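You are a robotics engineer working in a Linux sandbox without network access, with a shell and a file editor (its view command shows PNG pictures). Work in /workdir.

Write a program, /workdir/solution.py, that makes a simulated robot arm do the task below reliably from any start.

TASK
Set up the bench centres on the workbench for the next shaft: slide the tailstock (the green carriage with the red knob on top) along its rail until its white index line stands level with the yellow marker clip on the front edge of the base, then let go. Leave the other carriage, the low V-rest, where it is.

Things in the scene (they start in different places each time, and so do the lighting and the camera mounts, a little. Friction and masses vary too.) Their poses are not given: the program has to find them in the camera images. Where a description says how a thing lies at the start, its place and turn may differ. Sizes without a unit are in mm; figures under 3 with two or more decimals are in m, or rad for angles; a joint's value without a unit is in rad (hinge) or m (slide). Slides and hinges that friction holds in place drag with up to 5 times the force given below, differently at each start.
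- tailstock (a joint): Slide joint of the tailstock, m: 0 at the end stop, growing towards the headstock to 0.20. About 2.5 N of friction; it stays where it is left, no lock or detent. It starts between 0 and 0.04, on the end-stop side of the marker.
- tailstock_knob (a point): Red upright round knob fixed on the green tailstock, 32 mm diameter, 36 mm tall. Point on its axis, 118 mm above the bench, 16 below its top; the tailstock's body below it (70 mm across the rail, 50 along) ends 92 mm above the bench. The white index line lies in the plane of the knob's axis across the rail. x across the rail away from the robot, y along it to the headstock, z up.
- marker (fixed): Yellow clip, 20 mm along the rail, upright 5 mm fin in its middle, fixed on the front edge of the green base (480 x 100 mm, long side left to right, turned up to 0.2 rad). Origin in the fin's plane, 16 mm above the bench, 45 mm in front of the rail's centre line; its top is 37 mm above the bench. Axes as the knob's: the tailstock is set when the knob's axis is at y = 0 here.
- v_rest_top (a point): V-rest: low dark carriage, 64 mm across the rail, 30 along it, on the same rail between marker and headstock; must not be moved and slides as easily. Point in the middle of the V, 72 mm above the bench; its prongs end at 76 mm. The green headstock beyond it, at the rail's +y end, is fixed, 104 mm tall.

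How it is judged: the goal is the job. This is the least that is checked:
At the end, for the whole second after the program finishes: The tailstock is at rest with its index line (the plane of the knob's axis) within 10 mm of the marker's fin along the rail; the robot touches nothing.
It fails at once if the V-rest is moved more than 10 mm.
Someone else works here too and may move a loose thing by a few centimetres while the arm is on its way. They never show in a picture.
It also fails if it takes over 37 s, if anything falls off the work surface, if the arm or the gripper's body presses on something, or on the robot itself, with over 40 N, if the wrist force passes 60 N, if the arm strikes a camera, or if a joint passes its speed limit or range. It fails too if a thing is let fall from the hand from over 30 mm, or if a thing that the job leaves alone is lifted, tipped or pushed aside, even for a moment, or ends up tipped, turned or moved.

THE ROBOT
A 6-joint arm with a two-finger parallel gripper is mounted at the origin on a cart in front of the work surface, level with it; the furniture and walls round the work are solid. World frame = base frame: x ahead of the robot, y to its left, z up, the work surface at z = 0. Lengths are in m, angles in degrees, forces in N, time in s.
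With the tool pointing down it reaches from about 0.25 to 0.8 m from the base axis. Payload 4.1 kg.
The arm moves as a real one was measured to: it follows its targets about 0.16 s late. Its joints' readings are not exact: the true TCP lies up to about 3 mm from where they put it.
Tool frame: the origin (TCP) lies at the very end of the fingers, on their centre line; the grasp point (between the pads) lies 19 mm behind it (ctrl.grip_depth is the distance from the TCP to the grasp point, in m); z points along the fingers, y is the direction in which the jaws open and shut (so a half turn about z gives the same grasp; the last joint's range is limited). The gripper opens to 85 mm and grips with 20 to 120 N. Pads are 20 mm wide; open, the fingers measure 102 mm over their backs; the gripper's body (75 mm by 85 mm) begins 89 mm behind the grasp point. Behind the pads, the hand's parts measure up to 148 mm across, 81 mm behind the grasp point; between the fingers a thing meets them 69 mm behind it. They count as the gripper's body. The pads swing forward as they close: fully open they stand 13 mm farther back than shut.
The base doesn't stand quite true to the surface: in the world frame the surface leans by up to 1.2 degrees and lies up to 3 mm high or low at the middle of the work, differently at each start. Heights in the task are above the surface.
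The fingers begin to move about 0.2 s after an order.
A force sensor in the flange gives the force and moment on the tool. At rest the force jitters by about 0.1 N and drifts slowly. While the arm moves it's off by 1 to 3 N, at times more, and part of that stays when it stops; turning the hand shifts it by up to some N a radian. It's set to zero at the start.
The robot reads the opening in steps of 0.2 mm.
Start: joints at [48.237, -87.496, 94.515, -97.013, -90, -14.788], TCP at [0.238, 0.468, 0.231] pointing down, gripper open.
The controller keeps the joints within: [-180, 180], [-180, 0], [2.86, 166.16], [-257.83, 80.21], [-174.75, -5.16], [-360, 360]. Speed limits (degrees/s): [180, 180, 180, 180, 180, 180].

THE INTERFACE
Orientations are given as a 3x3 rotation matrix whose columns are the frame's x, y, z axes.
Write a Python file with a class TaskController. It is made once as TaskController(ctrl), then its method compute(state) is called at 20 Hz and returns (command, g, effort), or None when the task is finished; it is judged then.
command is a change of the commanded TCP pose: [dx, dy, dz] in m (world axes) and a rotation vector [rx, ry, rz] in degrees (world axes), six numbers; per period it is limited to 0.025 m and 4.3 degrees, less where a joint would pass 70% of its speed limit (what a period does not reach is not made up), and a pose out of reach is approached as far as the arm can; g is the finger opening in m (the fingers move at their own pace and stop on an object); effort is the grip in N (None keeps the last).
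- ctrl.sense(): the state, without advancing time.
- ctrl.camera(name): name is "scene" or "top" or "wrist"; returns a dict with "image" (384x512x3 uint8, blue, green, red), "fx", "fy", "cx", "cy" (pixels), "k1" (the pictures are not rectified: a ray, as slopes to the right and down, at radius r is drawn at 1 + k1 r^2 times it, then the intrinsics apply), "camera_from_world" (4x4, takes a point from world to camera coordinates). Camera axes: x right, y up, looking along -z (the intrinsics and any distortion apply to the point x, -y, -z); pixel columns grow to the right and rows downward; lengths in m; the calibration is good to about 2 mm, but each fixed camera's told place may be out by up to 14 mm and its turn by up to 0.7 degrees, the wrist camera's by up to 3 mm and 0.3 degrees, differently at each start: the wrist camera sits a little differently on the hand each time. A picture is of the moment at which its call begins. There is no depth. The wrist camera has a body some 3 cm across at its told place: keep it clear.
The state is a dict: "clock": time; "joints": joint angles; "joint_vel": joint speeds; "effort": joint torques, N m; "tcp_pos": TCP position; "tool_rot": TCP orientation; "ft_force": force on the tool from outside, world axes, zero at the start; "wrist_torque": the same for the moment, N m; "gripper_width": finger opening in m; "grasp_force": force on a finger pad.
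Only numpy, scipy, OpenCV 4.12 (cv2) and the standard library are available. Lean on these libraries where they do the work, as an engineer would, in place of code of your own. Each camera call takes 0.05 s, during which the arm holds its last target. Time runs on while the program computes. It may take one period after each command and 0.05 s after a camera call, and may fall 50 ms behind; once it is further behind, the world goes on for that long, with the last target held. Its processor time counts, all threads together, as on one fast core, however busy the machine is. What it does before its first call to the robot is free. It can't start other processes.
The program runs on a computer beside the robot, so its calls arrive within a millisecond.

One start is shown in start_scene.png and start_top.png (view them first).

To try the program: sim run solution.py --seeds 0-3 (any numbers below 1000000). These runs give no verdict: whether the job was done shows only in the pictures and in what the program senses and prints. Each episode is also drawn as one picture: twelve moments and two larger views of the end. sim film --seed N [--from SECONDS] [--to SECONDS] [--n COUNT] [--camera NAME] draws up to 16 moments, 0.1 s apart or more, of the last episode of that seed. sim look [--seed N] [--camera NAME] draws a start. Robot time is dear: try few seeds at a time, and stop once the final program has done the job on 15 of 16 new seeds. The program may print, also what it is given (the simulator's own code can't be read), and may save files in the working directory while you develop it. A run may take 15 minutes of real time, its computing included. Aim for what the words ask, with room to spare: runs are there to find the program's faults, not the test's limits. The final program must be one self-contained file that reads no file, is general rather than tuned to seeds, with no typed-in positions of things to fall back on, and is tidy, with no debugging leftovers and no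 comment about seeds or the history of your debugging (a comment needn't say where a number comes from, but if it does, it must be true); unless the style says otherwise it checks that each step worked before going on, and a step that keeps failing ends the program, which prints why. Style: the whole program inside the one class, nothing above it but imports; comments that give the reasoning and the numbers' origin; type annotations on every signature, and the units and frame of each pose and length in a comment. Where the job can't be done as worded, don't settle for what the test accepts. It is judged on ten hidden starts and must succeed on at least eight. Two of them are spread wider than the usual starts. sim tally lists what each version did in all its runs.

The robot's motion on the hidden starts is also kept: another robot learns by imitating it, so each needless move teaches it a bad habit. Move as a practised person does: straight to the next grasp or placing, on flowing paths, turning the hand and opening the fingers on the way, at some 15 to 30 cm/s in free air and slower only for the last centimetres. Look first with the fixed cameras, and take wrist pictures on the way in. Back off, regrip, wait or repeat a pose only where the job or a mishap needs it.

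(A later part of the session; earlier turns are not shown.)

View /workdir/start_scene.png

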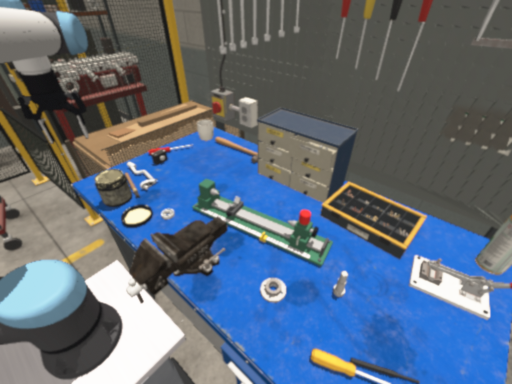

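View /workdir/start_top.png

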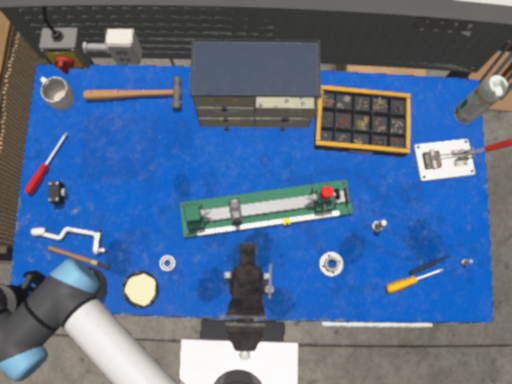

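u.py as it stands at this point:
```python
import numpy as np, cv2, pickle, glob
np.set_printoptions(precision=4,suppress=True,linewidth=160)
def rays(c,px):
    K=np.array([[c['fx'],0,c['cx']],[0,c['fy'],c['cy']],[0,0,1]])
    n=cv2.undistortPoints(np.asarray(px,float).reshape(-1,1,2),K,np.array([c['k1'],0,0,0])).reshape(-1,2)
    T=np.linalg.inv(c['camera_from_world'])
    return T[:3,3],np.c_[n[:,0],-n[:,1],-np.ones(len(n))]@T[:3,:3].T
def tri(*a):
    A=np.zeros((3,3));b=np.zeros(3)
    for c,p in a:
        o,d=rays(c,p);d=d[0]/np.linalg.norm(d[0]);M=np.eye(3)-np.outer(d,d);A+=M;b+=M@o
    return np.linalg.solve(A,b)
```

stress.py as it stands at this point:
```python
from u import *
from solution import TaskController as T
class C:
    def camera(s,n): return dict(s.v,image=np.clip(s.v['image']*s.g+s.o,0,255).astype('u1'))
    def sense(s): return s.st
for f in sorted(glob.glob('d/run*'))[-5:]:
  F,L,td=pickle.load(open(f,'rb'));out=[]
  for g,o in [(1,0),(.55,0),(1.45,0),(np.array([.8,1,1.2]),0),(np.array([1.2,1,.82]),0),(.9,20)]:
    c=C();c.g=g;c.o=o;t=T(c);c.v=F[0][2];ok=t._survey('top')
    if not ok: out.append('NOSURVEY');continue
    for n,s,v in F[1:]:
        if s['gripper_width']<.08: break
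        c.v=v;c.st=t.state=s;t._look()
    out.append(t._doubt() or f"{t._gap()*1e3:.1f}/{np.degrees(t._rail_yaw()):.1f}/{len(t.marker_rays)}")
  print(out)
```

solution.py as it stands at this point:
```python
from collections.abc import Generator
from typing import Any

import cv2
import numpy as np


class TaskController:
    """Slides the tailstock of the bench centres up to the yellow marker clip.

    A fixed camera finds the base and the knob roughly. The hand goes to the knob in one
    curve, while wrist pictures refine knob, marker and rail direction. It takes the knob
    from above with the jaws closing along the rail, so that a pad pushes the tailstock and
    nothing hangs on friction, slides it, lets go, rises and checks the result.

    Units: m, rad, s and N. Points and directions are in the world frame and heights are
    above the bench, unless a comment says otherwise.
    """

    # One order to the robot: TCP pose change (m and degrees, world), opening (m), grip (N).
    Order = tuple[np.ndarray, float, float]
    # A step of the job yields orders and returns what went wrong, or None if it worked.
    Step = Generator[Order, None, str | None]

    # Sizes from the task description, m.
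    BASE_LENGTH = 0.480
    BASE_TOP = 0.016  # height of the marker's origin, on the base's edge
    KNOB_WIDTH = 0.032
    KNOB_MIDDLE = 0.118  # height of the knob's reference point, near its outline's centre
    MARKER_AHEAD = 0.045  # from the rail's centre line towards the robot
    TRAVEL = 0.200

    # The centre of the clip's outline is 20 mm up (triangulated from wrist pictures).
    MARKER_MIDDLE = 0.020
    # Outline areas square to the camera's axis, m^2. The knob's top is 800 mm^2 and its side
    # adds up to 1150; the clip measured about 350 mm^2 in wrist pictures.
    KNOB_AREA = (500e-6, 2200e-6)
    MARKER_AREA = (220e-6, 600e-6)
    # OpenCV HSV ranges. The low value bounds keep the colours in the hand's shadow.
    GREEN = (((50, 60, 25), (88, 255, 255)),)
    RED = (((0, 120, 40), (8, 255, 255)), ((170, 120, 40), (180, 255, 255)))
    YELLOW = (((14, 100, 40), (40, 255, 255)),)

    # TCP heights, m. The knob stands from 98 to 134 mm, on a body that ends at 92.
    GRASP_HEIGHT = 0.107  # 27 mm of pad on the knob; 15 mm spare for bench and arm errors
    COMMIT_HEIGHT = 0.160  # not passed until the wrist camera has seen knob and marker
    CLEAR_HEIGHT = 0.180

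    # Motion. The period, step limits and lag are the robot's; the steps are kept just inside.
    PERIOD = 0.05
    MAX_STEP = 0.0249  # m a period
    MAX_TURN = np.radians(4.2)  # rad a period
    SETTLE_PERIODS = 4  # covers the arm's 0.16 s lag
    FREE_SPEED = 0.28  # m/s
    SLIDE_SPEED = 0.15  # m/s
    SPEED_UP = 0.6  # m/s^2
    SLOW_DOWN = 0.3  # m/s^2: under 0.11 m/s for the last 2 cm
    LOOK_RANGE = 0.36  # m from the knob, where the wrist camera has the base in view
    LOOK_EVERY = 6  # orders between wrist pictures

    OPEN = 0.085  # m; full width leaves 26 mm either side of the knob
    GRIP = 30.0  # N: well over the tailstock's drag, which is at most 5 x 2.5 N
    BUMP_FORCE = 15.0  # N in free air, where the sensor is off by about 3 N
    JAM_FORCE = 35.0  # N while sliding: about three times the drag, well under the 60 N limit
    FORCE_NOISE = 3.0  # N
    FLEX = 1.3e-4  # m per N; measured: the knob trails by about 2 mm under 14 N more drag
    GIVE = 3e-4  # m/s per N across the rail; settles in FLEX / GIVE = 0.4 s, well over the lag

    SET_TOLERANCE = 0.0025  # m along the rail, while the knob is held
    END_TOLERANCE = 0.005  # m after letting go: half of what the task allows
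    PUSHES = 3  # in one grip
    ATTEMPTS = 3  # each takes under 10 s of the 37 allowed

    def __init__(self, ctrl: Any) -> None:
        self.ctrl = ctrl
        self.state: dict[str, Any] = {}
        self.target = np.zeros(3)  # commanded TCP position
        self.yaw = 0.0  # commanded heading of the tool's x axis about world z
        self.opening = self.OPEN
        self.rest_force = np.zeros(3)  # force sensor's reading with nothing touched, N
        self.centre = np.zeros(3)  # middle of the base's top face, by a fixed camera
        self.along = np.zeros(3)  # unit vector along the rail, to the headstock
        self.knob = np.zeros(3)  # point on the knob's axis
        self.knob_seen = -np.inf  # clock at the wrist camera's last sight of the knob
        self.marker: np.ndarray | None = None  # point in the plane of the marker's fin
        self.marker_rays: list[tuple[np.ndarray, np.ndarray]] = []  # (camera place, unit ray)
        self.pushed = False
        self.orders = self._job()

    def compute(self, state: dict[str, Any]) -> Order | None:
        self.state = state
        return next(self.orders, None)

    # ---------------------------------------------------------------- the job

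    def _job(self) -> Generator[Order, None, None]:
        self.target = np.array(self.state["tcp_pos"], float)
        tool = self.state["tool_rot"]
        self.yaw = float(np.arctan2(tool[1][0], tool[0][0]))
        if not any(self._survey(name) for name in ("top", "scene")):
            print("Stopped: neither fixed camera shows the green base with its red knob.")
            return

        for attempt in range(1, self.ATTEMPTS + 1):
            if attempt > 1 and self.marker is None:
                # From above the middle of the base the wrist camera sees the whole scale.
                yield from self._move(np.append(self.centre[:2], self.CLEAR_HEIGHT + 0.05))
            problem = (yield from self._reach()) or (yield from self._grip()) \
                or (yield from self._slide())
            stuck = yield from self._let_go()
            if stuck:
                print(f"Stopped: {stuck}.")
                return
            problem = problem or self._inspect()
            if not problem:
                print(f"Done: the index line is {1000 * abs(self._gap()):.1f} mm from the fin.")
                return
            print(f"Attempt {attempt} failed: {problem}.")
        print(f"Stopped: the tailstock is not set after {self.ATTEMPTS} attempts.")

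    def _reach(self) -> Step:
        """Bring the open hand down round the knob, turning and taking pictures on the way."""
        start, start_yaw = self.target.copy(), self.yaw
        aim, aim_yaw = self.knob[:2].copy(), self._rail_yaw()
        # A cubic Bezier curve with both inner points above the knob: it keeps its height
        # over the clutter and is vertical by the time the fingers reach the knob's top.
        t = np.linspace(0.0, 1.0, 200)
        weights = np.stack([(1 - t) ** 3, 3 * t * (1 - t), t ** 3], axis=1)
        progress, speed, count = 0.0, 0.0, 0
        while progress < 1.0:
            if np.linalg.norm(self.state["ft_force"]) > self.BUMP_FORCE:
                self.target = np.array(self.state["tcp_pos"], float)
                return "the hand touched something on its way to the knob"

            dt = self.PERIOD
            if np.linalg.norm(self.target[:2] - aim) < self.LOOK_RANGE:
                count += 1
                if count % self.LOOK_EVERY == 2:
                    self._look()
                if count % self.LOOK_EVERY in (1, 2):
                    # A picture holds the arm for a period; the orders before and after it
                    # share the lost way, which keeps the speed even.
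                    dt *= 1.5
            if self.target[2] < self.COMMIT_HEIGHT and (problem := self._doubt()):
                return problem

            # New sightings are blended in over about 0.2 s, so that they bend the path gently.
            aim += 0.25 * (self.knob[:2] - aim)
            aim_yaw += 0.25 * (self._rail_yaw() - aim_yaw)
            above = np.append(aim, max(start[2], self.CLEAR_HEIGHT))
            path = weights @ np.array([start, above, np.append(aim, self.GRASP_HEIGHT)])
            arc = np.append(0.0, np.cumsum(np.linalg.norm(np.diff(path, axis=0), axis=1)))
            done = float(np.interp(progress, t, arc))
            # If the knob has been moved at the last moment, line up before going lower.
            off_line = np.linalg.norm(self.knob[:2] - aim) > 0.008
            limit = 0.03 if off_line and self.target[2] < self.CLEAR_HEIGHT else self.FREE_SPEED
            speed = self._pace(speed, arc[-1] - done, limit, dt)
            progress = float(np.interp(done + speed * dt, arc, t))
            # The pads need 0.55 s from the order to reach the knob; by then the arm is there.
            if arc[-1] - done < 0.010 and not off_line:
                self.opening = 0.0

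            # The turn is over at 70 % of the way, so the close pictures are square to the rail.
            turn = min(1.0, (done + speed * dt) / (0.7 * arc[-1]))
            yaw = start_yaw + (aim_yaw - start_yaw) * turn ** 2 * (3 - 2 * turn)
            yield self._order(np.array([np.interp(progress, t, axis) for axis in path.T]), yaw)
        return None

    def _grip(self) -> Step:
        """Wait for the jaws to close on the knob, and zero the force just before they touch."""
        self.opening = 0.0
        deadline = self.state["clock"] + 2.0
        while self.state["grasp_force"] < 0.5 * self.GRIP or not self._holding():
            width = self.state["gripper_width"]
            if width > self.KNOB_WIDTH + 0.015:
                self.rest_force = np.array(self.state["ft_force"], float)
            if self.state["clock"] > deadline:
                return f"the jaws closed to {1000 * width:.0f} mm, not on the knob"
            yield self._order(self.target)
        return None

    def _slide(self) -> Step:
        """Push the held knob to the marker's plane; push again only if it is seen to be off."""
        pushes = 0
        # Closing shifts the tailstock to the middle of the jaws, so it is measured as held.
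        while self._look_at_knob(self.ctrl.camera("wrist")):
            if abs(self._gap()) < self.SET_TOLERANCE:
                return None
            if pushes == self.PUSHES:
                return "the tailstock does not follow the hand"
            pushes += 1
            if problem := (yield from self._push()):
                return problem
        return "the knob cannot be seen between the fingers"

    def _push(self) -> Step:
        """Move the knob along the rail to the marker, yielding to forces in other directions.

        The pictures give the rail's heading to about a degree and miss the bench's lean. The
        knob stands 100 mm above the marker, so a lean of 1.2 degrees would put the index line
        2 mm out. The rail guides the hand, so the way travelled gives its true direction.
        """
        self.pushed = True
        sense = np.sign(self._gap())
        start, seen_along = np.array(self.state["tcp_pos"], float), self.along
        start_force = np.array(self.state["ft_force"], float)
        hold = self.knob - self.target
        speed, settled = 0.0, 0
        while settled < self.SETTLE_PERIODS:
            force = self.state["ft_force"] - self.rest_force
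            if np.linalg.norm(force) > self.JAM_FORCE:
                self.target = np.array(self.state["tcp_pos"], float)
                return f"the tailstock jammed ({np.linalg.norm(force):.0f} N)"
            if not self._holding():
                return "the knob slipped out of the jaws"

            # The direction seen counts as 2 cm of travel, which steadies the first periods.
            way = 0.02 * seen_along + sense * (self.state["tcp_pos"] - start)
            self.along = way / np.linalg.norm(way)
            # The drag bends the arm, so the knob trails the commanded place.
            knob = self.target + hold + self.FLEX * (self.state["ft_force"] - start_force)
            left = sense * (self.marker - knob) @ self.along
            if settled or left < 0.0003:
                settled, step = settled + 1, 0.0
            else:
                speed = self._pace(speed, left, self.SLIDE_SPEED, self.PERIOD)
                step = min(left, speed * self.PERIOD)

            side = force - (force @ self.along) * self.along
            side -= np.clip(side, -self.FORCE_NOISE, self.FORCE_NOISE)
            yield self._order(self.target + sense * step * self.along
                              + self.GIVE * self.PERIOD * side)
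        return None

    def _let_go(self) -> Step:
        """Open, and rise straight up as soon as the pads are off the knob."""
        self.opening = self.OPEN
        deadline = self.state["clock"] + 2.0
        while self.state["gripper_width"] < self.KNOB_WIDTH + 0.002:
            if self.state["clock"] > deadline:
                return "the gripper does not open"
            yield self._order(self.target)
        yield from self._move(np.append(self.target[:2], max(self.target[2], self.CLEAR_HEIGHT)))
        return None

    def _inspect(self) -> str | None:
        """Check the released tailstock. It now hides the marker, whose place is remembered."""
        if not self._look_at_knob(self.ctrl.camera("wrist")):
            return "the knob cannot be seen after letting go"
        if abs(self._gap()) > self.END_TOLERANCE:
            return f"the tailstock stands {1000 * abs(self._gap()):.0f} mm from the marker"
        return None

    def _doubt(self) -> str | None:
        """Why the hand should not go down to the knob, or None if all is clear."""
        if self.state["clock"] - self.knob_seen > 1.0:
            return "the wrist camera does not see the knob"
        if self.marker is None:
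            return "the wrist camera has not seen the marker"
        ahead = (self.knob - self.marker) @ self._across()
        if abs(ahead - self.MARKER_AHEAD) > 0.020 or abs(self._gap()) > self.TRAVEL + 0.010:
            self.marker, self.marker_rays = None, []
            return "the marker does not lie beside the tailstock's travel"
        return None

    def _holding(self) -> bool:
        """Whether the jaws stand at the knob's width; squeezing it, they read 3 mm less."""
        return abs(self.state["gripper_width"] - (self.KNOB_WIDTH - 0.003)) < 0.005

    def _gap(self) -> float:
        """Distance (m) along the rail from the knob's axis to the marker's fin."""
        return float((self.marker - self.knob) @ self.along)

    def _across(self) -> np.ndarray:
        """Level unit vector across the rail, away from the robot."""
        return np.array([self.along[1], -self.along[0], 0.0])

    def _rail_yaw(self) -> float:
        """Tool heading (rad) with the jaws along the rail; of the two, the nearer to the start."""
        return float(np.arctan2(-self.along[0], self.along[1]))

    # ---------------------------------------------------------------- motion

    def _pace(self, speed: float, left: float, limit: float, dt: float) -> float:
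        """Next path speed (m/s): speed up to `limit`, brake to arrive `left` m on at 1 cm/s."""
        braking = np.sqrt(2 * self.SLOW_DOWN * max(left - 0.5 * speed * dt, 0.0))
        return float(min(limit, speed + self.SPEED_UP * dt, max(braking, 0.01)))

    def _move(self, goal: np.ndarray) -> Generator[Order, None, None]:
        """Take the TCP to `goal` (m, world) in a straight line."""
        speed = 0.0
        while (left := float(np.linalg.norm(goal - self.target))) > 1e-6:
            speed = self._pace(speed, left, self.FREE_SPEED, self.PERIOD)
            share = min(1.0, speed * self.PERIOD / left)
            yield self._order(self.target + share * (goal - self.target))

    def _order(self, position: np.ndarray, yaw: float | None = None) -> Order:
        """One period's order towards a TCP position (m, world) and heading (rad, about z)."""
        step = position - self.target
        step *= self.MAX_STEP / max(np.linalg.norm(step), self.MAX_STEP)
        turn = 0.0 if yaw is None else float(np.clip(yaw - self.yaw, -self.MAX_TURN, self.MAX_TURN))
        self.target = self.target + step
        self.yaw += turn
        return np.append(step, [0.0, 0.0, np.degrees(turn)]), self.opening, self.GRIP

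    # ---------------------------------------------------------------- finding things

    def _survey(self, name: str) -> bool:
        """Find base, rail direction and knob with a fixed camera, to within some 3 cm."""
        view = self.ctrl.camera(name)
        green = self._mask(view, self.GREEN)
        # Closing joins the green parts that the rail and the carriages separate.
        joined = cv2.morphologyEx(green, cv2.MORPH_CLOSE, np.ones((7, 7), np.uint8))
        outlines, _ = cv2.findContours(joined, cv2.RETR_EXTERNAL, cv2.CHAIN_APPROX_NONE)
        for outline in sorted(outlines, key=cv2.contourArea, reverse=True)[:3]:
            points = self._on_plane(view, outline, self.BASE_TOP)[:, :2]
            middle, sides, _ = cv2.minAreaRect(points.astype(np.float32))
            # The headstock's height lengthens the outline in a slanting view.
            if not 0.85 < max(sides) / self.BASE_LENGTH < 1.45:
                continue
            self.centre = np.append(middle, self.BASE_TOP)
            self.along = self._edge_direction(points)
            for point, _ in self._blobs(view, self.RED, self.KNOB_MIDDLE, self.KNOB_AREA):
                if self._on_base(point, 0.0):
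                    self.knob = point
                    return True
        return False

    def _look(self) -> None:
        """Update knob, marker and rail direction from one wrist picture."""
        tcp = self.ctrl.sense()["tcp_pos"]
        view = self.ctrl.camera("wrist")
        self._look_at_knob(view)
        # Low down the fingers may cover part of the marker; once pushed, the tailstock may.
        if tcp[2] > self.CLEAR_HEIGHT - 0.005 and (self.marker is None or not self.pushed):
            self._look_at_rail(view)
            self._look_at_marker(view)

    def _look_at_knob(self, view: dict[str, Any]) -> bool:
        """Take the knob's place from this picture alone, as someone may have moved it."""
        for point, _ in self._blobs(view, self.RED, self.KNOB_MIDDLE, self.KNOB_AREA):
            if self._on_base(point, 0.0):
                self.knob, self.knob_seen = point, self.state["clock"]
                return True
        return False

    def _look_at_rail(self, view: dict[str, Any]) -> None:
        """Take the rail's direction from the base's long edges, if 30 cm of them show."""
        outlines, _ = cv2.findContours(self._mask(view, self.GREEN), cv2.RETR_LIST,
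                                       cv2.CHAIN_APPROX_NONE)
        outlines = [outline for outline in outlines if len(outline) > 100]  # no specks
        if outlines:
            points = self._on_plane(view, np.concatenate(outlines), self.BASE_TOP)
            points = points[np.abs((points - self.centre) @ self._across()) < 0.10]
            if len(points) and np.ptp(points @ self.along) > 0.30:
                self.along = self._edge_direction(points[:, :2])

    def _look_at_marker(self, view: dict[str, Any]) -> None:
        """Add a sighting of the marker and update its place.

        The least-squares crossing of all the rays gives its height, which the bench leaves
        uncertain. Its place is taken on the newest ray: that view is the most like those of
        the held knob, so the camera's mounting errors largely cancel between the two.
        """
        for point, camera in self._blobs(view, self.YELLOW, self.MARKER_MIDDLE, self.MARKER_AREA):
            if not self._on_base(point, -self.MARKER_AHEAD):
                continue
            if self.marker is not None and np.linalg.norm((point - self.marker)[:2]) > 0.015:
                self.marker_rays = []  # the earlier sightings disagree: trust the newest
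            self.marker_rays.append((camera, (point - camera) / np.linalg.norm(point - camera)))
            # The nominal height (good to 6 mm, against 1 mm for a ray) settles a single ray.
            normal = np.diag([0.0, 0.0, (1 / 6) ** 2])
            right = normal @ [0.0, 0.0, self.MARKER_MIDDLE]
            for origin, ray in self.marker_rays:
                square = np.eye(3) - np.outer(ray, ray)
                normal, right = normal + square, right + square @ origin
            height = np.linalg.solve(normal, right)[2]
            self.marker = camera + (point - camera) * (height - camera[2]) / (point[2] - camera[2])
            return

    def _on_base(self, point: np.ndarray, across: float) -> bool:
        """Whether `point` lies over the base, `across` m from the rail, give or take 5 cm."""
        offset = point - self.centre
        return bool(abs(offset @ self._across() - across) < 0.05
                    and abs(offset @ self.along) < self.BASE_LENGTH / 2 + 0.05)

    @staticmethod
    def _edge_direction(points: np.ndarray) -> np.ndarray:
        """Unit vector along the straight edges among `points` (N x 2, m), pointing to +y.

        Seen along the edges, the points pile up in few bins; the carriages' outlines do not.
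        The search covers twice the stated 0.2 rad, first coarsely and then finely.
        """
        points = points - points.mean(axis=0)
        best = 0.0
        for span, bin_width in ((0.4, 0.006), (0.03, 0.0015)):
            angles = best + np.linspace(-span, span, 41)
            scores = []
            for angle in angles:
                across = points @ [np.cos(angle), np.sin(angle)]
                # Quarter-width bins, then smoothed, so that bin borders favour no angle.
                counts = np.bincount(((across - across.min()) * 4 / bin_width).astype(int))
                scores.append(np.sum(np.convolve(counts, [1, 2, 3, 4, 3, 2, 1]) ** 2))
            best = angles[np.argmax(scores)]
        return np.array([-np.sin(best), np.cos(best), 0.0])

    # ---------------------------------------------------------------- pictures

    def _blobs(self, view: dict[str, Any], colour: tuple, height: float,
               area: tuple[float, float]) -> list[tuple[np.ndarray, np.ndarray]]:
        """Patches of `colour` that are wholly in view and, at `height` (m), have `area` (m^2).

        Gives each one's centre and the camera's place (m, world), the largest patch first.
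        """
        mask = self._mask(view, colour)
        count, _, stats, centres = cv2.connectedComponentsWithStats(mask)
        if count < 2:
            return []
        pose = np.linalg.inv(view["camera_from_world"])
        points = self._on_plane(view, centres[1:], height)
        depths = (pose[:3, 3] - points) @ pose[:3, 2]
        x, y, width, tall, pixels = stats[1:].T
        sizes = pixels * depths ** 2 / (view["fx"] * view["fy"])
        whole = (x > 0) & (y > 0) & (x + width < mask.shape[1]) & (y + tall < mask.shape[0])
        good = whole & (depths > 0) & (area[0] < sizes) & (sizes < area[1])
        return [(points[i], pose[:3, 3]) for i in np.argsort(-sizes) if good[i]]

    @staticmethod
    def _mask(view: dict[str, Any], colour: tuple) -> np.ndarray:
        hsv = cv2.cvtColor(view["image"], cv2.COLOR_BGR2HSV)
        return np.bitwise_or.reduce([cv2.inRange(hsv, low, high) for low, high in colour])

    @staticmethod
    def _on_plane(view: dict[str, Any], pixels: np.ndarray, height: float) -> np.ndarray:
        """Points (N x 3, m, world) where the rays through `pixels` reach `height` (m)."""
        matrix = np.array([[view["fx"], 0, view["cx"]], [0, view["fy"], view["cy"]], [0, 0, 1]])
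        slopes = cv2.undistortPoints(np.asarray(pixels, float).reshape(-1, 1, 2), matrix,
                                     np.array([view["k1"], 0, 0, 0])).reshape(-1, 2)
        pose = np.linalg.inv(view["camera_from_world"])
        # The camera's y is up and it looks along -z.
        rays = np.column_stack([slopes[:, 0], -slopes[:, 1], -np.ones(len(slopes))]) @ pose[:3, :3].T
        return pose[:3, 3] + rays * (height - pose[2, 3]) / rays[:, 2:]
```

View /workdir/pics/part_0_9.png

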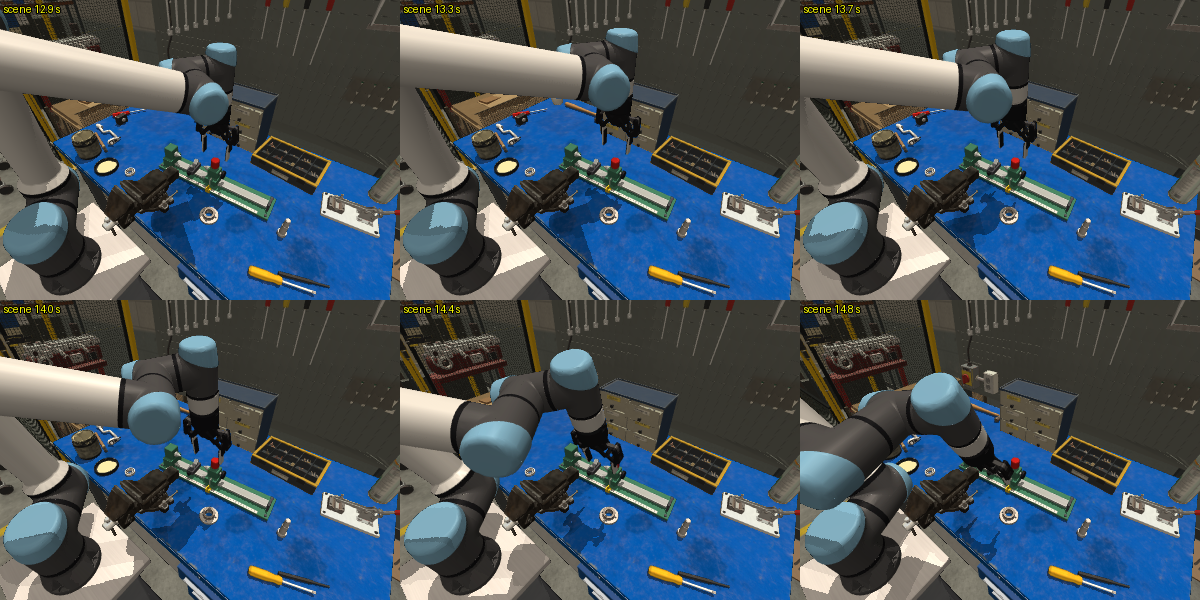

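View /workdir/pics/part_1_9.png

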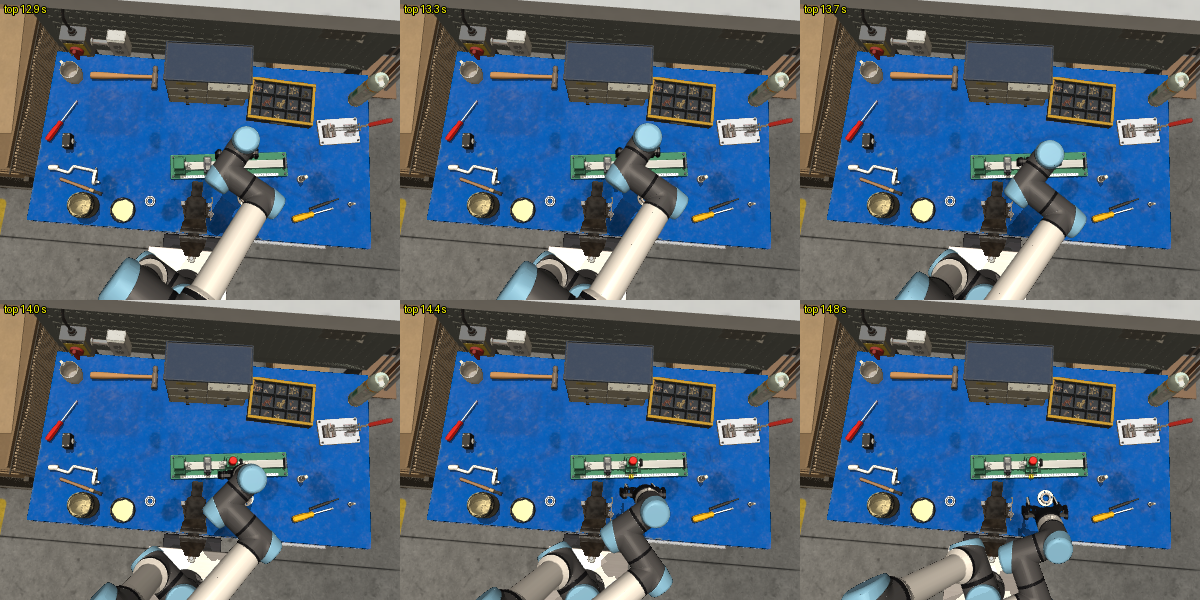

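```bash
cd /workdir; cat > hs.py <<'E'
from u import *
from solution import TaskController as T
st,c=pickle.load(open(glob.glob('d/probe*')[0],'rb'))
R=[]
for p in glob.glob('pics/look_*'):
    I=cv2.imread(p);h=cv2.cvtColor(I,cv2.COLOR_BGR2HSV)[120:270,130:400]
    g=cv2.erode(cv2.inRange(h,(45,40,25),(97,255,255)),np.ones((3,3)))>0;b=cv2.inRange(h,(98,120,40),(125,255,255))>0
    if g.sum()>200:R.append(np.r_[np.median(h[g],0),np.median(h[b],0)])
R=np.array(R);print(len(R),R.min(0),R.max(0))
E
python3 hs.py
sed -i 's/(((14, 100, 40), (40/(((14, 115, 40), (40/; s/(((50, 60, 25), (88,/(((50, 60, 25), (92,/' solution.py; python3 stress.py; sed -n 1,200p solution.py; awk 'length>100' solution.py
```

```text
72 [ 66.  91. 103. 106. 179. 169.] [ 77. 118. 185. 108. 218. 242.]
['141.7/-4.8/5', '141.7/-4.8/5', '141.7/-4.8/4', '141.6/-4.8/5', '141.6/-4.8/4', '141.6/-4.8/5']
['126.8/7.6/5', '126.7/7.6/5', '126.9/7.6/4', '126.7/7.5/5', '126.9/7.6/4', '126.7/7.6/5']
['84.2/-6.4/5', '84.1/-6.4/5', '84.1/-6.4/4', 'NOSURVEY', '84.0/-6.4/4', '84.1/-6.4/5']
['96.2/-6.9/4', '96.2/-6.9/4', '99.9/-6.9/2', '96.5/-6.8/4', '96.1/-6.9/3', '96.2/-6.9/4']
['134.2/-9.7/4', '134.2/-9.7/4', '133.8/-9.7/4', '134.1/-9.7/4', '134.4/-9.7/4', '134.5/-9.7/4']
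from collections.abc import Generator
from typing import Any

import cv2
import numpy as np


class TaskController:
    """Slides the tailstock of the bench centres up to the yellow marker clip.

    A fixed camera finds the base and the knob roughly. The hand goes to the knob in one
    curve, while wrist pictures refine knob, marker and rail direction. It takes the knob
    from above with the jaws closing along the rail, so that a pad pushes the tailstock and
    nothing hangs on friction, slides it, lets go, rises and checks the result.

    Units: m, rad, s and N. Points and directions are in the world frame and heights are
    above the bench, unless a comment says otherwise.
    """

    # One order to the robot: TCP pose change (m and degrees, world), opening (m), grip (N).
    Order = tuple[np.ndarray, float, float]
    # A step of the job yields orders and returns what went wrong, or None if it worked.
    Step = Generator[Order, None, str | None]

    # Sizes from the task description, m.
    BASE_LENGTH = 0.480
    BASE_TOP = 0.016  # height of the marker's origin, on the base's edge
    KNOB_WIDTH = 0.032
    KNOB_MIDDLE = 0.118  # height of the knob's reference point, near its outline's centre
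    MARKER_AHEAD = 0.045  # from the rail's centre line towards the robot
    TRAVEL = 0.200

    # The centre of the clip's outline is 20 mm up (triangulated from wrist pictures).
    MARKER_MIDDLE = 0.020
    # Outline areas square to the camera's axis, m^2. The knob's top is 800 mm^2 and its side
    # adds up to 1150; the clip measured about 350 mm^2 in wrist pictures.
    KNOB_AREA = (500e-6, 2200e-6)
    MARKER_AREA = (220e-6, 600e-6)
    # OpenCV HSV ranges. The low value bounds keep the colours in the hand's shadow.
    GREEN = (((50, 60, 25), (92, 255, 255)),)
    RED = (((0, 120, 40), (8, 255, 255)), ((170, 120, 40), (180, 255, 255)))
    YELLOW = (((14, 115, 40), (40, 255, 255)),)

    # TCP heights, m. The knob stands from 98 to 134 mm, on a body that ends at 92.
    GRASP_HEIGHT = 0.107  # 27 mm of pad on the knob; 15 mm spare for bench and arm errors
    COMMIT_HEIGHT = 0.160  # not passed until the wrist camera has seen knob and marker
    CLEAR_HEIGHT = 0.180

    # Motion. The period, step limits and lag are the robot's; the steps are kept just inside.
    PERIOD = 0.05
    MAX_STEP = 0.0249  # m a period
    MAX_TURN = np.radians(4.2)  # rad a period
    SETTLE_PERIODS = 4  # covers the arm's 0.16 s lag
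    FREE_SPEED = 0.28  # m/s
    SLIDE_SPEED = 0.15  # m/s
    SPEED_UP = 0.6  # m/s^2
    SLOW_DOWN = 0.3  # m/s^2: under 0.11 m/s for the last 2 cm
    LOOK_RANGE = 0.36  # m from the knob, where the wrist camera has the base in view
    LOOK_EVERY = 6  # orders between wrist pictures

    OPEN = 0.085  # m; full width leaves 26 mm either side of the knob
    GRIP = 30.0  # N: well over the tailstock's drag, which is at most 5 x 2.5 N
    BUMP_FORCE = 15.0  # N in free air, where the sensor is off by about 3 N
    JAM_FORCE = 35.0  # N while sliding: about three times the drag, well under the 60 N limit
    FORCE_NOISE = 3.0  # N
    FLEX = 1.3e-4  # m per N; measured: the knob trails by about 2 mm under 14 N more drag
    GIVE = 3e-4  # m/s per N across the rail; settles in FLEX / GIVE = 0.4 s, well over the lag

    SET_TOLERANCE = 0.0025  # m along the rail, while the knob is held
    END_TOLERANCE = 0.005  # m after letting go: half of what the task allows
    PUSHES = 3  # in one grip
    ATTEMPTS = 3  # each takes under 10 s of the 37 allowed

    def __init__(self, ctrl: Any) -> None:
        self.ctrl = ctrl
        self.state: dict[str, Any] = {}
        self.target = np.zeros(3)  # commanded TCP position
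        self.yaw = 0.0  # commanded heading of the tool's x axis about world z
        self.opening = self.OPEN
        self.rest_force = np.zeros(3)  # force sensor's reading with nothing touched, N
        self.centre = np.zeros(3)  # middle of the base's top face, by a fixed camera
        self.along = np.zeros(3)  # unit vector along the rail, to the headstock
        self.knob = np.zeros(3)  # point on the knob's axis
        self.knob_seen = -np.inf  # clock at the wrist camera's last sight of the knob
        self.marker: np.ndarray | None = None  # point in the plane of the marker's fin
        self.marker_rays: list[tuple[np.ndarray, np.ndarray]] = []  # (camera place, unit ray)
        self.pushed = False
        self.orders = self._job()

    def compute(self, state: dict[str, Any]) -> Order | None:
        self.state = state
        return next(self.orders, None)

    # ---------------------------------------------------------------- the job

    def _job(self) -> Generator[Order, None, None]:
        self.target = np.array(self.state["tcp_pos"], float)
        tool = self.state["tool_rot"]
        self.yaw = float(np.arctan2(tool[1][0], tool[0][0]))
        if not any(self._survey(name) for name in ("top", "scene")):
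            print("Stopped: neither fixed camera shows the green base with its red knob.")
            return

        for attempt in range(1, self.ATTEMPTS + 1):
            if attempt > 1 and self.marker is None:
                # From above the middle of the base the wrist camera sees the whole scale.
                yield from self._move(np.append(self.centre[:2], self.CLEAR_HEIGHT + 0.05))
            problem = (yield from self._reach()) or (yield from self._grip()) \
                or (yield from self._slide())
            stuck = yield from self._let_go()
            if stuck:
                print(f"Stopped: {stuck}.")
                return
            problem = problem or self._inspect()
            if not problem:
                print(f"Done: the index line is {1000 * abs(self._gap()):.1f} mm from the fin.")
                return
            print(f"Attempt {attempt} failed: {problem}.")
        print(f"Stopped: the tailstock is not set after {self.ATTEMPTS} attempts.")

    def _reach(self) -> Step:
        """Bring the open hand down round the knob, turning and taking pictures on the way."""
        start, start_yaw = self.target.copy(), self.yaw
        aim, aim_yaw = self.knob[:2].copy(), self._rail_yaw()
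        # A cubic Bezier curve with both inner points above the knob: it keeps its height
        # over the clutter and is vertical by the time the fingers reach the knob's top.
        t = np.linspace(0.0, 1.0, 200)
        weights = np.stack([(1 - t) ** 3, 3 * t * (1 - t), t ** 3], axis=1)
        progress, speed, count = 0.0, 0.0, 0
        while progress < 1.0:
            if np.linalg.norm(self.state["ft_force"]) > self.BUMP_FORCE:
                self.target = np.array(self.state["tcp_pos"], float)
                return "the hand touched something on its way to the knob"

            dt = self.PERIOD
            if np.linalg.norm(self.target[:2] - aim) < self.LOOK_RANGE:
                count += 1
                if count % self.LOOK_EVERY == 2:
                    self._look()
                if count % self.LOOK_EVERY in (1, 2):
                    # A picture holds the arm for a period; the orders before and after it
                    # share the lost way, which keeps the speed even.
                    dt *= 1.5
            if self.target[2] < self.COMMIT_HEIGHT and (problem := self._doubt()):
                return problem

            # New sightings are blended in over about 0.2 s, so that they bend the path gently.
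            aim += 0.25 * (self.knob[:2] - aim)
            aim_yaw += 0.25 * (self._rail_yaw() - aim_yaw)
            above = np.append(aim, max(start[2], self.CLEAR_HEIGHT))
            path = weights @ np.array([start, above, np.append(aim, self.GRASP_HEIGHT)])
            arc = np.append(0.0, np.cumsum(np.linalg.norm(np.diff(path, axis=0), axis=1)))
            done = float(np.interp(progress, t, arc))
            # If the knob has been moved at the last moment, line up before going lower.
            off_line = np.linalg.norm(self.knob[:2] - aim) > 0.008
            limit = 0.03 if off_line and self.target[2] < self.CLEAR_HEIGHT else self.FREE_SPEED
            speed = self._pace(speed, arc[-1] - done, limit, dt)
            progress = float(np.interp(done + speed * dt, arc, t))
            # The pads need 0.55 s from the order to reach the knob; by then the arm is there.
            if arc[-1] - done < 0.010 and not off_line:
                self.opening = 0.0

            # The turn is over at 70 % of the way, so the close pictures are square to the rail.
            turn = min(1.0, (done + speed * dt) / (0.7 * arc[-1]))
            yaw = start_yaw + (aim_yaw - start_yaw) * turn ** 2 * (3 - 2 * turn)
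            yield self._order(np.array([np.interp(progress, t, axis) for axis in path.T]), yaw)
        return None

    def _grip(self) -> Step:
        """Wait for the jaws to close on the knob, and zero the force just before they touch."""
        self.opening = 0.0
        deadline = self.state["clock"] + 2.0
        while self.state["grasp_force"] < 0.5 * self.GRIP or not self._holding():
            width = self.state["gripper_width"]
            if width > self.KNOB_WIDTH + 0.015:
                self.rest_force = np.array(self.state["ft_force"], float)
            if self.state["clock"] > deadline:
                return f"the jaws closed to {1000 * width:.0f} mm, not on the knob"
            yield self._order(self.target)
        return None

    def _slide(self) -> Step:
        """Push the held knob to the marker's plane; push again only if it is seen to be off."""
        pushes = 0
        # Closing shifts the tailstock to the middle of the jaws, so it is measured as held.
        while self._look_at_knob(self.ctrl.camera("wrist")):
            if abs(self._gap()) < self.SET_TOLERANCE:
                return None
            if pushes == self.PUSHES:
                return "the tailstock does not follow the hand"
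            pushes += 1
            if problem := (yield from self._push()):
                return problem
        return "the knob cannot be seen between the fingers"

    def _push(self) -> Step:
        """Move the knob along the rail to the marker, yielding to forces in other directions.

        The pictures give the rail's heading to about a degree and miss the bench's lean. The
        knob stands 100 mm above the marker, so a lean of 1.2 degrees would put the index line
        rays = np.column_stack([slopes[:, 0], -slopes[:, 1], -np.ones(len(slopes))]) @ pose[:3, :3].T
```

```bash
cd /workdir; cat > ed.py <<'E'
s=open('solution.py').read()
def rep(a,b):
    global s
    assert s.count(a)==1,a
    s=s.replace(a,b)
i=s.index("        for point, camera in self._blobs(view, self.YELLOW");j=s.index("    @staticmethod\n    def _edge_direction")
s=s[:i]+'''        points = [point for point in self._blobs(view, self.YELLOW, self.MARKER_MIDDLE,
                                                 self.MARKER_AREA)
                  if self._in_travel(point, -self.MARKER_AHEAD)]
        if not points:
            return
        expected = self.centre if self.marker is None else self.marker
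        point = min(points, key=lambda candidate: np.linalg.norm(candidate - expected))
        if np.linalg.norm((point - expected)[:2]) > 0.015:
            self.marker_rays = []  # earlier sightings, if any, disagree: trust the newest
        camera = np.linalg.inv(view["camera_from_world"])[:3, 3]
        self.marker_rays.append((camera, (point - camera) / np.linalg.norm(point - camera)))
        # The nominal height (taken as good to 6 mm, against 1 mm for a ray) settles a lone ray.
        normal = np.diag([0.0, 0.0, (1 / 6) ** 2])
        right = normal @ [0.0, 0.0, self.MARKER_MIDDLE]
        for origin, ray in self.marker_rays:
            square = np.eye(3) - np.outer(ray, ray)
            normal, right = normal + square, right + square @ origin
        height = np.linalg.solve(normal, right)[2]
        self.marker = camera + (point - camera) * (height - camera[2]) / (point[2] - camera[2])

    def _in_travel(self, point: np.ndarray, across: float) -> bool:
        """Whether `point` (m, world) is level with the tailstock's travel, `across` m off the rail.

        The travel runs from the base's end-stop end to just past its middle. The 6 cm of
        slack is twice the error of the fixed camera that placed the base.
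        """
        offset = point - self.centre
        return bool(abs(offset @ self._across() - across) < 0.06
                    and -self.BASE_LENGTH / 2 - 0.06 < offset @ self.along < 0.04 + 0.06)

'''+s[j:]
s=s.replace("for point, _ in self._blobs","for point in self._blobs").replace("self._on_base(","self._in_travel(")
rep("-> list[tuple[np.ndarray, np.ndarray]]:\n        \"\"\"Patches","-> list[np.ndarray]:\n        \"\"\"Patches")
rep("Gives each one's centre and the camera's place (m, world), the largest patch first.","Gives their centres (m, world), the largest patch first.")
rep("[(points[i], pose[:3, 3]) for i in","[points[i] for i in")
rep('''        rays = np.column_stack([slopes[:, 0], -slopes[:, 1], -np.ones(len(slopes))]) @ pose[:3, :3].T
''','''        rays = np.column_stack([slopes * [1, -1], -np.ones(len(slopes))]) @ pose[:3, :3].T
''')
rep("(8, 255, 255)","(10, 255, 255)")
rep("self.opening = self.OPEN\n        self.rest","self.opening = self.OPEN  # commanded finger opening, m\n        self.rest")
rep("self.pushed = False\n","self.pushed = False  # whether the tailstock has been pushed yet\n")
rep("# commanded TCP position","# commanded TCP position, m, world")
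rep("about world z\n","about world z, rad\n")
rep("# middle of the base's top face, by a fixed camera","# middle of the base's top face by a fixed camera, m, world")
rep("# unit vector along the rail, to the headstock","# unit vector along the rail to the headstock, world")
rep("# point on the knob's axis","# point on the knob's axis, m, world")
rep("# point in the plane of the marker's fin","# point in the plane of the fin, m, world")
rep("# (camera place, unit ray)","# (origin, unit ray), world")
open('solution.py','w').write(s)
E
python3 ed.py; python3 stress.py; awk 'length>100' solution.py; sim run solution.py --seeds 200-207
```

```text
['141.7/-4.8/5', '141.7/-4.8/5', '141.7/-4.8/4', '141.7/-4.8/5', '141.6/-4.8/4', '141.6/-4.8/5']
['126.8/7.6/5', '126.7/7.6/5', '126.9/7.6/4', '126.7/7.5/5', '126.9/7.6/4', '126.8/7.6/5']
['84.2/-6.4/5', '84.1/-6.4/5', '84.1/-6.4/4', 'NOSURVEY', '84.0/-6.4/4', '84.1/-6.4/5']
['96.2/-6.9/4', '96.2/-6.9/4', '99.9/-6.9/2', '96.5/-6.8/4', '96.1/-6.9/3', '96.2/-6.9/4']
['134.2/-9.7/4', '134.2/-9.7/4', '133.8/-9.7/4', '134.2/-9.7/4', '134.4/-9.7/4', '134.5/-9.7/4']
seed 200: ran (8.35 s)
  peaks (forces smoothed over 0.04 s; joint_speed as a share of its limit): {'wrist_N': 15.81, 'joint_speed': 0.22}
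  printed:
    Done: the index line is 0.0 mm from the fin.
seed 201: ran (7.35 s)
  peaks (forces smoothed over 0.04 s; joint_speed as a share of its limit): {'wrist_N': 8.18, 'joint_speed': 0.21}
  printed:
    Done: the index line is 0.2 mm from the fin.
seed 202: ran (8.1 s)
  peaks (forces smoothed over 0.04 s; joint_speed as a share of its limit): {'wrist_N': 12.93, 'joint_speed': 0.22}
  printed:
    Done: the index line is 0.0 mm from the fin.
seed 203: ran (8.05 s)
  peaks (forces smoothed over 0.04 s; joint_speed as a share of its limit): {'wrist_N': 15.56, 'joint_speed': 0.24}
  printed:
    Done: the index line is 0.4 mm from the fin.
seed 204: ran (7.55 s)
  peaks (forces smoothed over 0.04 s; joint_speed as a share of its limit): {'wrist_N': 11.36, 'joint_speed': 0.2}
  printed:
    Done: the index line is 0.1 mm from the fin.
seed 205: ran (8.1 s)
  peaks (forces smoothed over 0.04 s; joint_speed as a share of its limit): {'wrist_N': 8.41, 'joint_speed': 0.24}
  printed:
    Done: the index line is 0.4 mm from the fin.
seed 206: ran (7.45 s)
  peaks (forces smoothed over 0.04 s; joint_speed as a share of its limit): {'wrist_N': 16.39, 'joint_speed': 0.23}
  printed:
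    Done: the index line is 0.1 mm from the fin.
seed 207: ran (7.35 s)
  peaks (forces smoothed over 0.04 s; joint_speed as a share of its limit): {'wrist_N': 11.08, 'joint_speed': 0.23}
  printed:
    Done: the index line is 0.2 mm from the fin.
seed 200 drawn, picture: /workdir/pics/film_21_200.png
seed 201 drawn, picture: /workdir/pics/film_21_201.png
seed 202 drawn, picture: /workdir/pics/film_21_202.png
seed 203 drawn, picture: /workdir/pics/film_21_203.png
seed 204 drawn, picture: /workdir/pics/film_21_204.png
seed 205 drawn, picture: /workdir/pics/film_21_205.png
seed 206 drawn, picture: /workdir/pics/film_21_206.png
seed 207 drawn, picture: /workdir/pics/film_21_207.png
8 run
```

```bash
cd /workdir; cat > ns.py <<'E'
from u import *
from solution import TaskController as T
F,L,td=pickle.load(open(sorted(glob.glob('d/run*'))[-3],'rb'))
class C:
    def camera(s,n): return s.v
for g in (0,.05,.1,.15,.2):
    c=C();c.v=dict(F[0][2]);c.v['image']=np.clip(c.v['image']*np.array([1-g,1,1+g]),0,255).astype('u1');t=T(c);print(g,t._survey('top'),t.centre,c.v['image'][340:380,190:290].mean((0,1)))
cv2.imwrite('s.png',np.hstack([F[0][2]['image'],c.v['image'],cv2.cvtColor(t._mask(c.v,t.GREEN),8)]))
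E
python3 ns.py
cat > ends.py <<'E'
import cv2,numpy as np,sys,glob
I=[cv2.resize(cv2.imread(glob.glob(f'pics/film_*_{s}.png')[0])[675:],None,fx=.8,fy=.8,interpolation=cv2.INTER_AREA) for s in range(int(sys.argv[1]),int(sys.argv[1])+8)]
cv2.imwrite('t.png',np.vstack([np.hstack(I[i:i+2]) for i in range(0,8,2)]))
E
python3 ends.py 200
```

View /workdir/s.png

View /workdir/t.png

```text
0 True [0.6471 0.1102 0.016 ] [203.66   203.4185 203.9925]
0.05 True [0.6471 0.1101 0.016 ] [193.0577 203.4185 209.627 ]
0.1 True [0.6473 0.1101 0.016 ] [182.6575 203.4185 212.1712]
0.15 True [0.6474 0.1102 0.016 ] [172.7823 203.4185 214.4828]
0.2 False [0. 0. 0.] [162.4055 203.4185 216.645 ]
```

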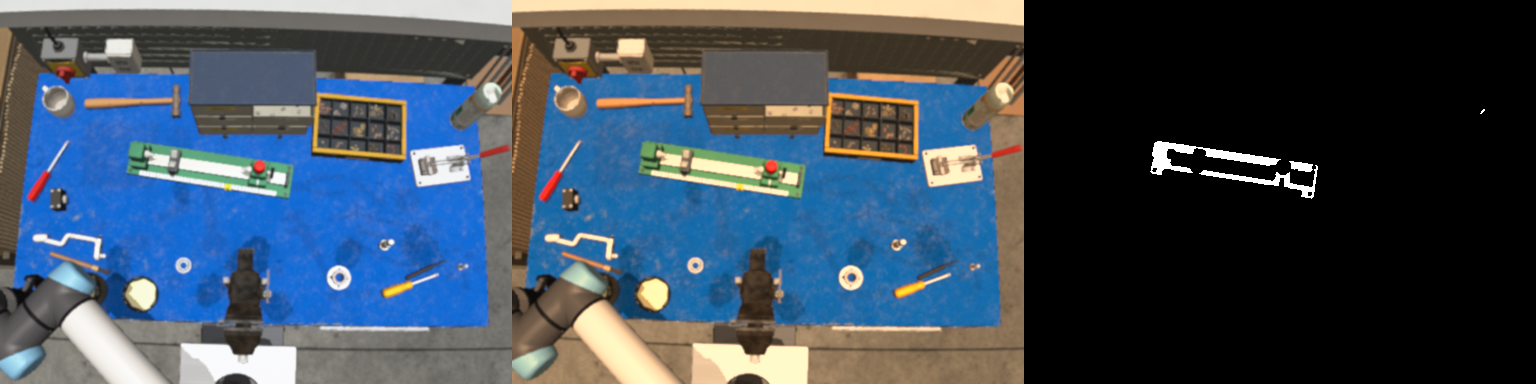

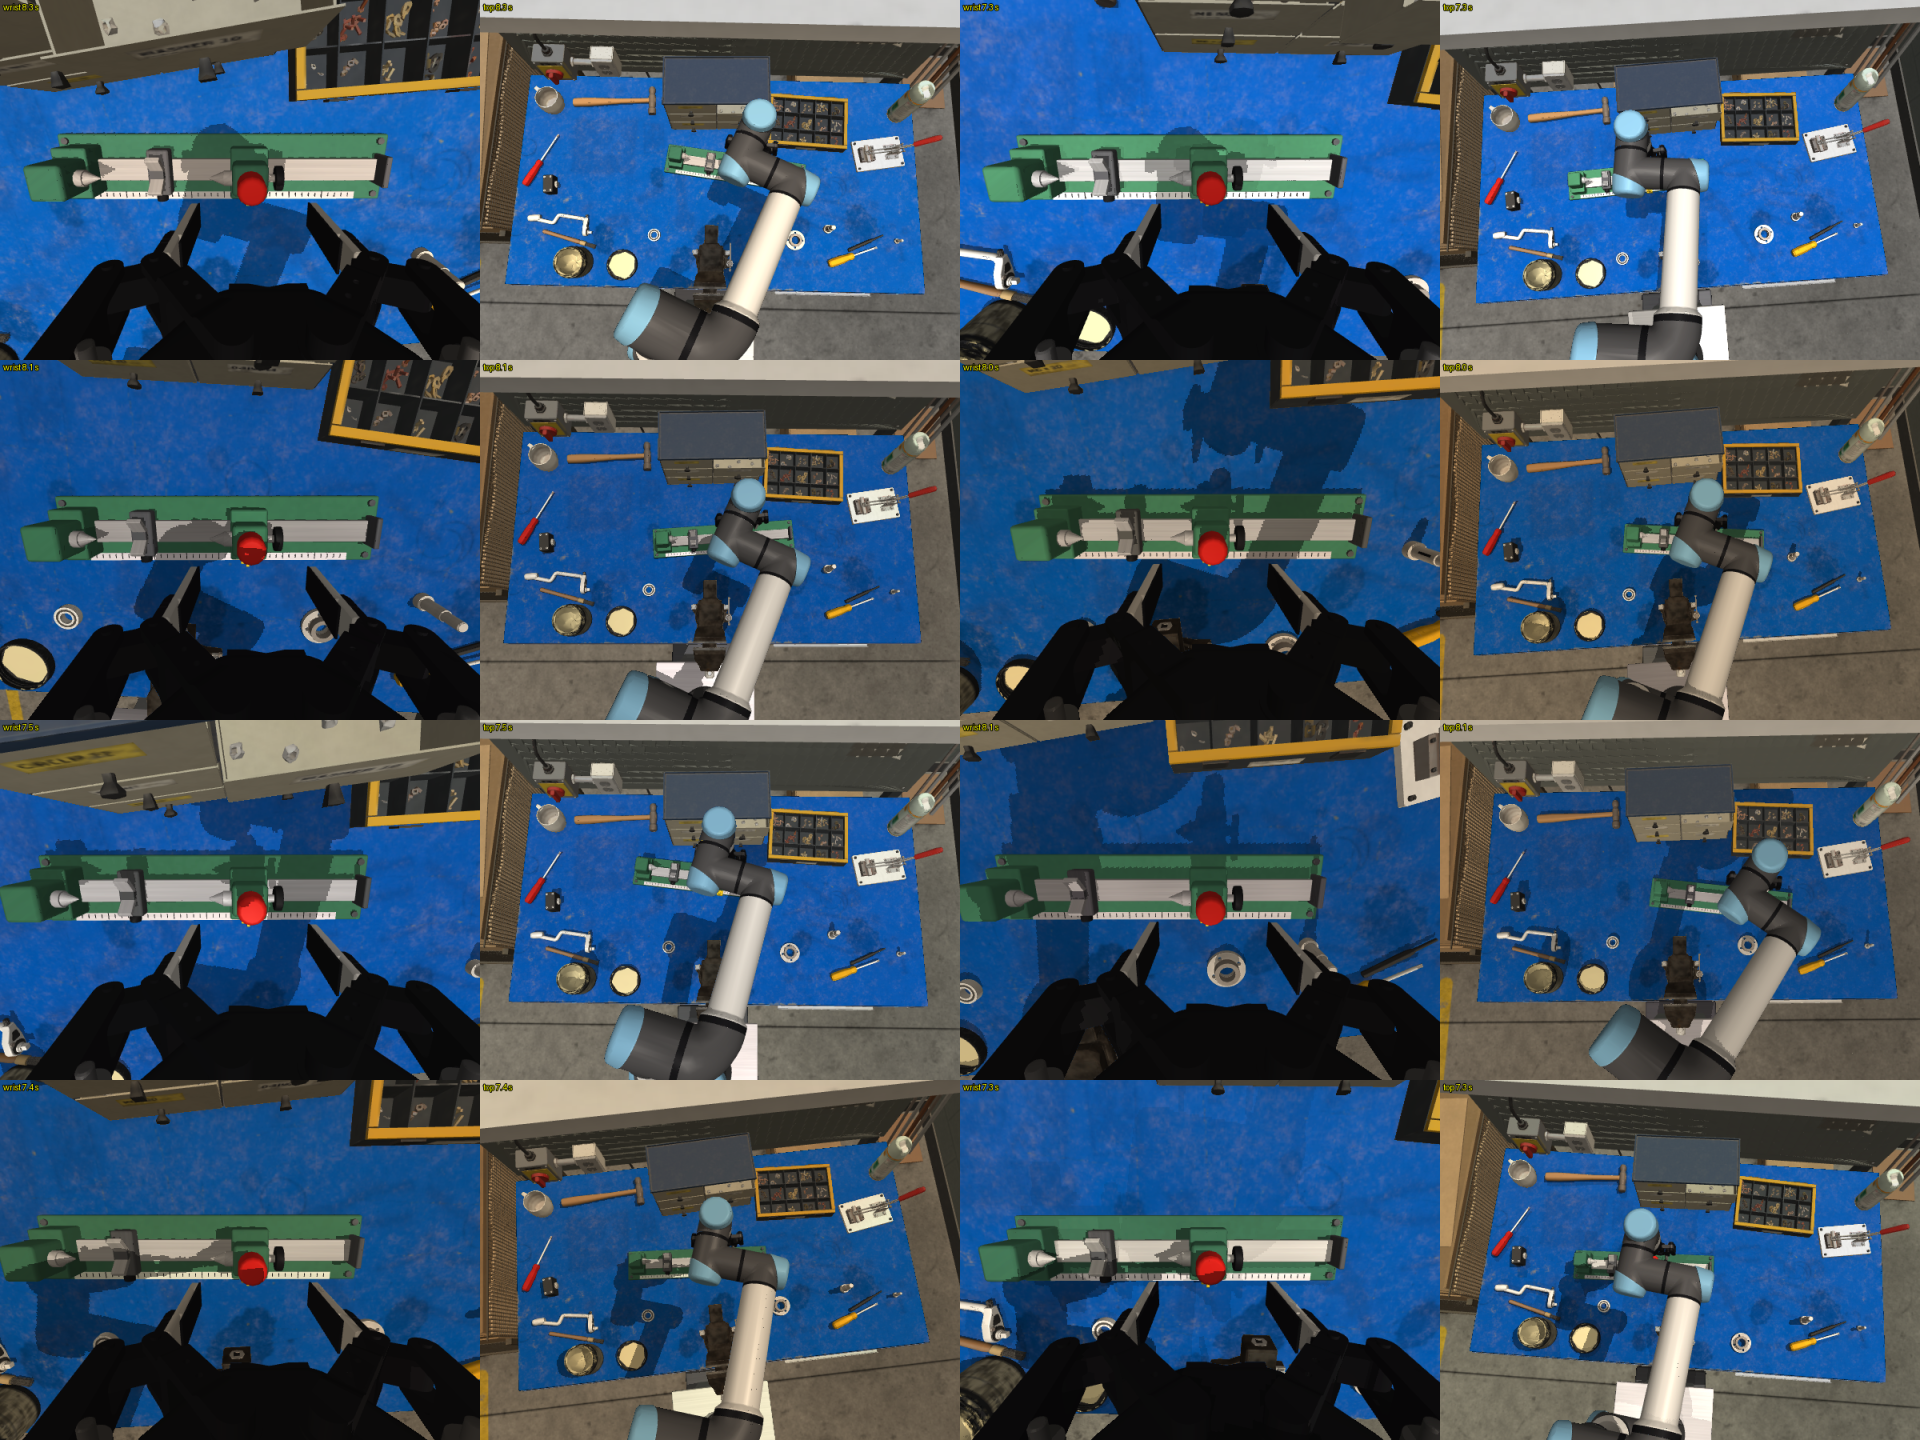

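```bash
cd /workdir; cat > ed.py <<'E'
s=open('solution.py').read()
i=s.index("        # Closing joins the green");j=s.index("            middle, sides, _ =")
s=s[:i]+'''        green = cv2.morphologyEx(green, cv2.MORPH_OPEN, np.ones((2, 2), np.uint8))  # no specks
        edges = green > cv2.erode(green, np.ones((3, 3), np.uint8))
        # The carriages cut the green into pieces; those up to 15 pixels apart are one thing.
        _, groups, stats, _ = cv2.connectedComponentsWithStats(
            cv2.dilate(green, np.ones((15, 15), np.uint8)))
        for group in 1 + np.argsort(-stats[1:, cv2.CC_STAT_AREA])[:3]:
            pixels = np.argwhere(edges & (groups == group))[:, ::-1]
            points = self._on_plane(view, pixels, self.BASE_TOP)[:, :2]
'''+s[j:]
open('solution.py','w').write(s)
E
cp solution.py old.py; python3 ed.py; python3 stress.py; cat > lk2.py <<'E'
from u import *
from solution import TaskController as T
from old import TaskController as O
st,c=pickle.load(open(glob.glob('d/probe*')[0],'rb'))
class C:
    def camera(s,n): return s.v
N=sorted(int(p.split('_')[1][:-4]) for p in glob.glob('pics/look_*'))
N=N[:12]+N[13:]
for n,ids in (('top',N[0::2]),('scene',N[1::2])):
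 for g in (1,.6,1.4,np.array([.8,1,1.2]),np.array([1.15,1,.85])):
  a=b=0;D=[]
  for i in ids:
    k=C();k.v=dict(c[n],image=np.clip(cv2.imread(f'pics/look_{i}.png')*1.*g,0,255).astype('u1'));t=T(k);o=O(k);x=t._survey(n);y=o._survey(n);a+=x;b+=y
    if x and y:D.append([np.linalg.norm(t.centre-o.centre),np.linalg.norm(t.knob-o.knob),np.degrees(abs(t._rail_yaw()-o._rail_yaw()))])
  print(n,g,len(ids),'new',a,'old',b,np.max(D,0))
E
python3 lk2.py
```

```text
['141.7/-4.8/5', '141.7/-4.8/5', '141.7/-4.8/4', '141.7/-4.8/5', '141.6/-4.8/4', '141.6/-4.8/5']
['126.8/7.6/5', '126.7/7.6/5', '126.9/7.6/4', '126.7/7.5/5', '126.9/7.6/4', '126.8/7.6/5']
['84.2/-6.4/5', '84.1/-6.4/5', '84.1/-6.4/4', '84.3/-6.2/5', '84.0/-6.4/4', '84.1/-6.4/5']
['96.2/-6.9/4', '96.2/-6.9/4', '99.9/-6.9/2', '96.5/-6.8/4', '96.1/-6.9/3', '96.2/-6.9/4']
['134.2/-9.7/4', '134.2/-9.7/4', '133.8/-9.7/4', '134.2/-9.7/4', '134.4/-9.7/4', '134.5/-9.7/4']
top 1 36 new 36 old 36 [0.0043 0.     0.2578]
top 0.6 36 new 36 old 36 [0.0043 0.     0.2578]
top 1.4 36 new 36 old 36 [0.0043 0.     0.2578]
top [0.8 1.  1.2] 36 new 36 old 34 [0.045  0.     0.1146]
top [1.15 1.   0.85] 36 new 36 old 36 [0.0043 0.     0.0859]
scene 1 36 new 36 old 35 [0.009  0.     0.6016]
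scene 0.6 36 new 36 old 35 [0.009  0.     0.3438]
scene 1.4 36 new 36 old 35 [0.009  0.     0.3438]
scene [0.8 1.  1.2] 36 new 28 old 4 [0.0072 0.     0.1719]
scene [1.15 1.   0.85] 36 new 35 old 34 [0.0764 0.     0.3438]
```

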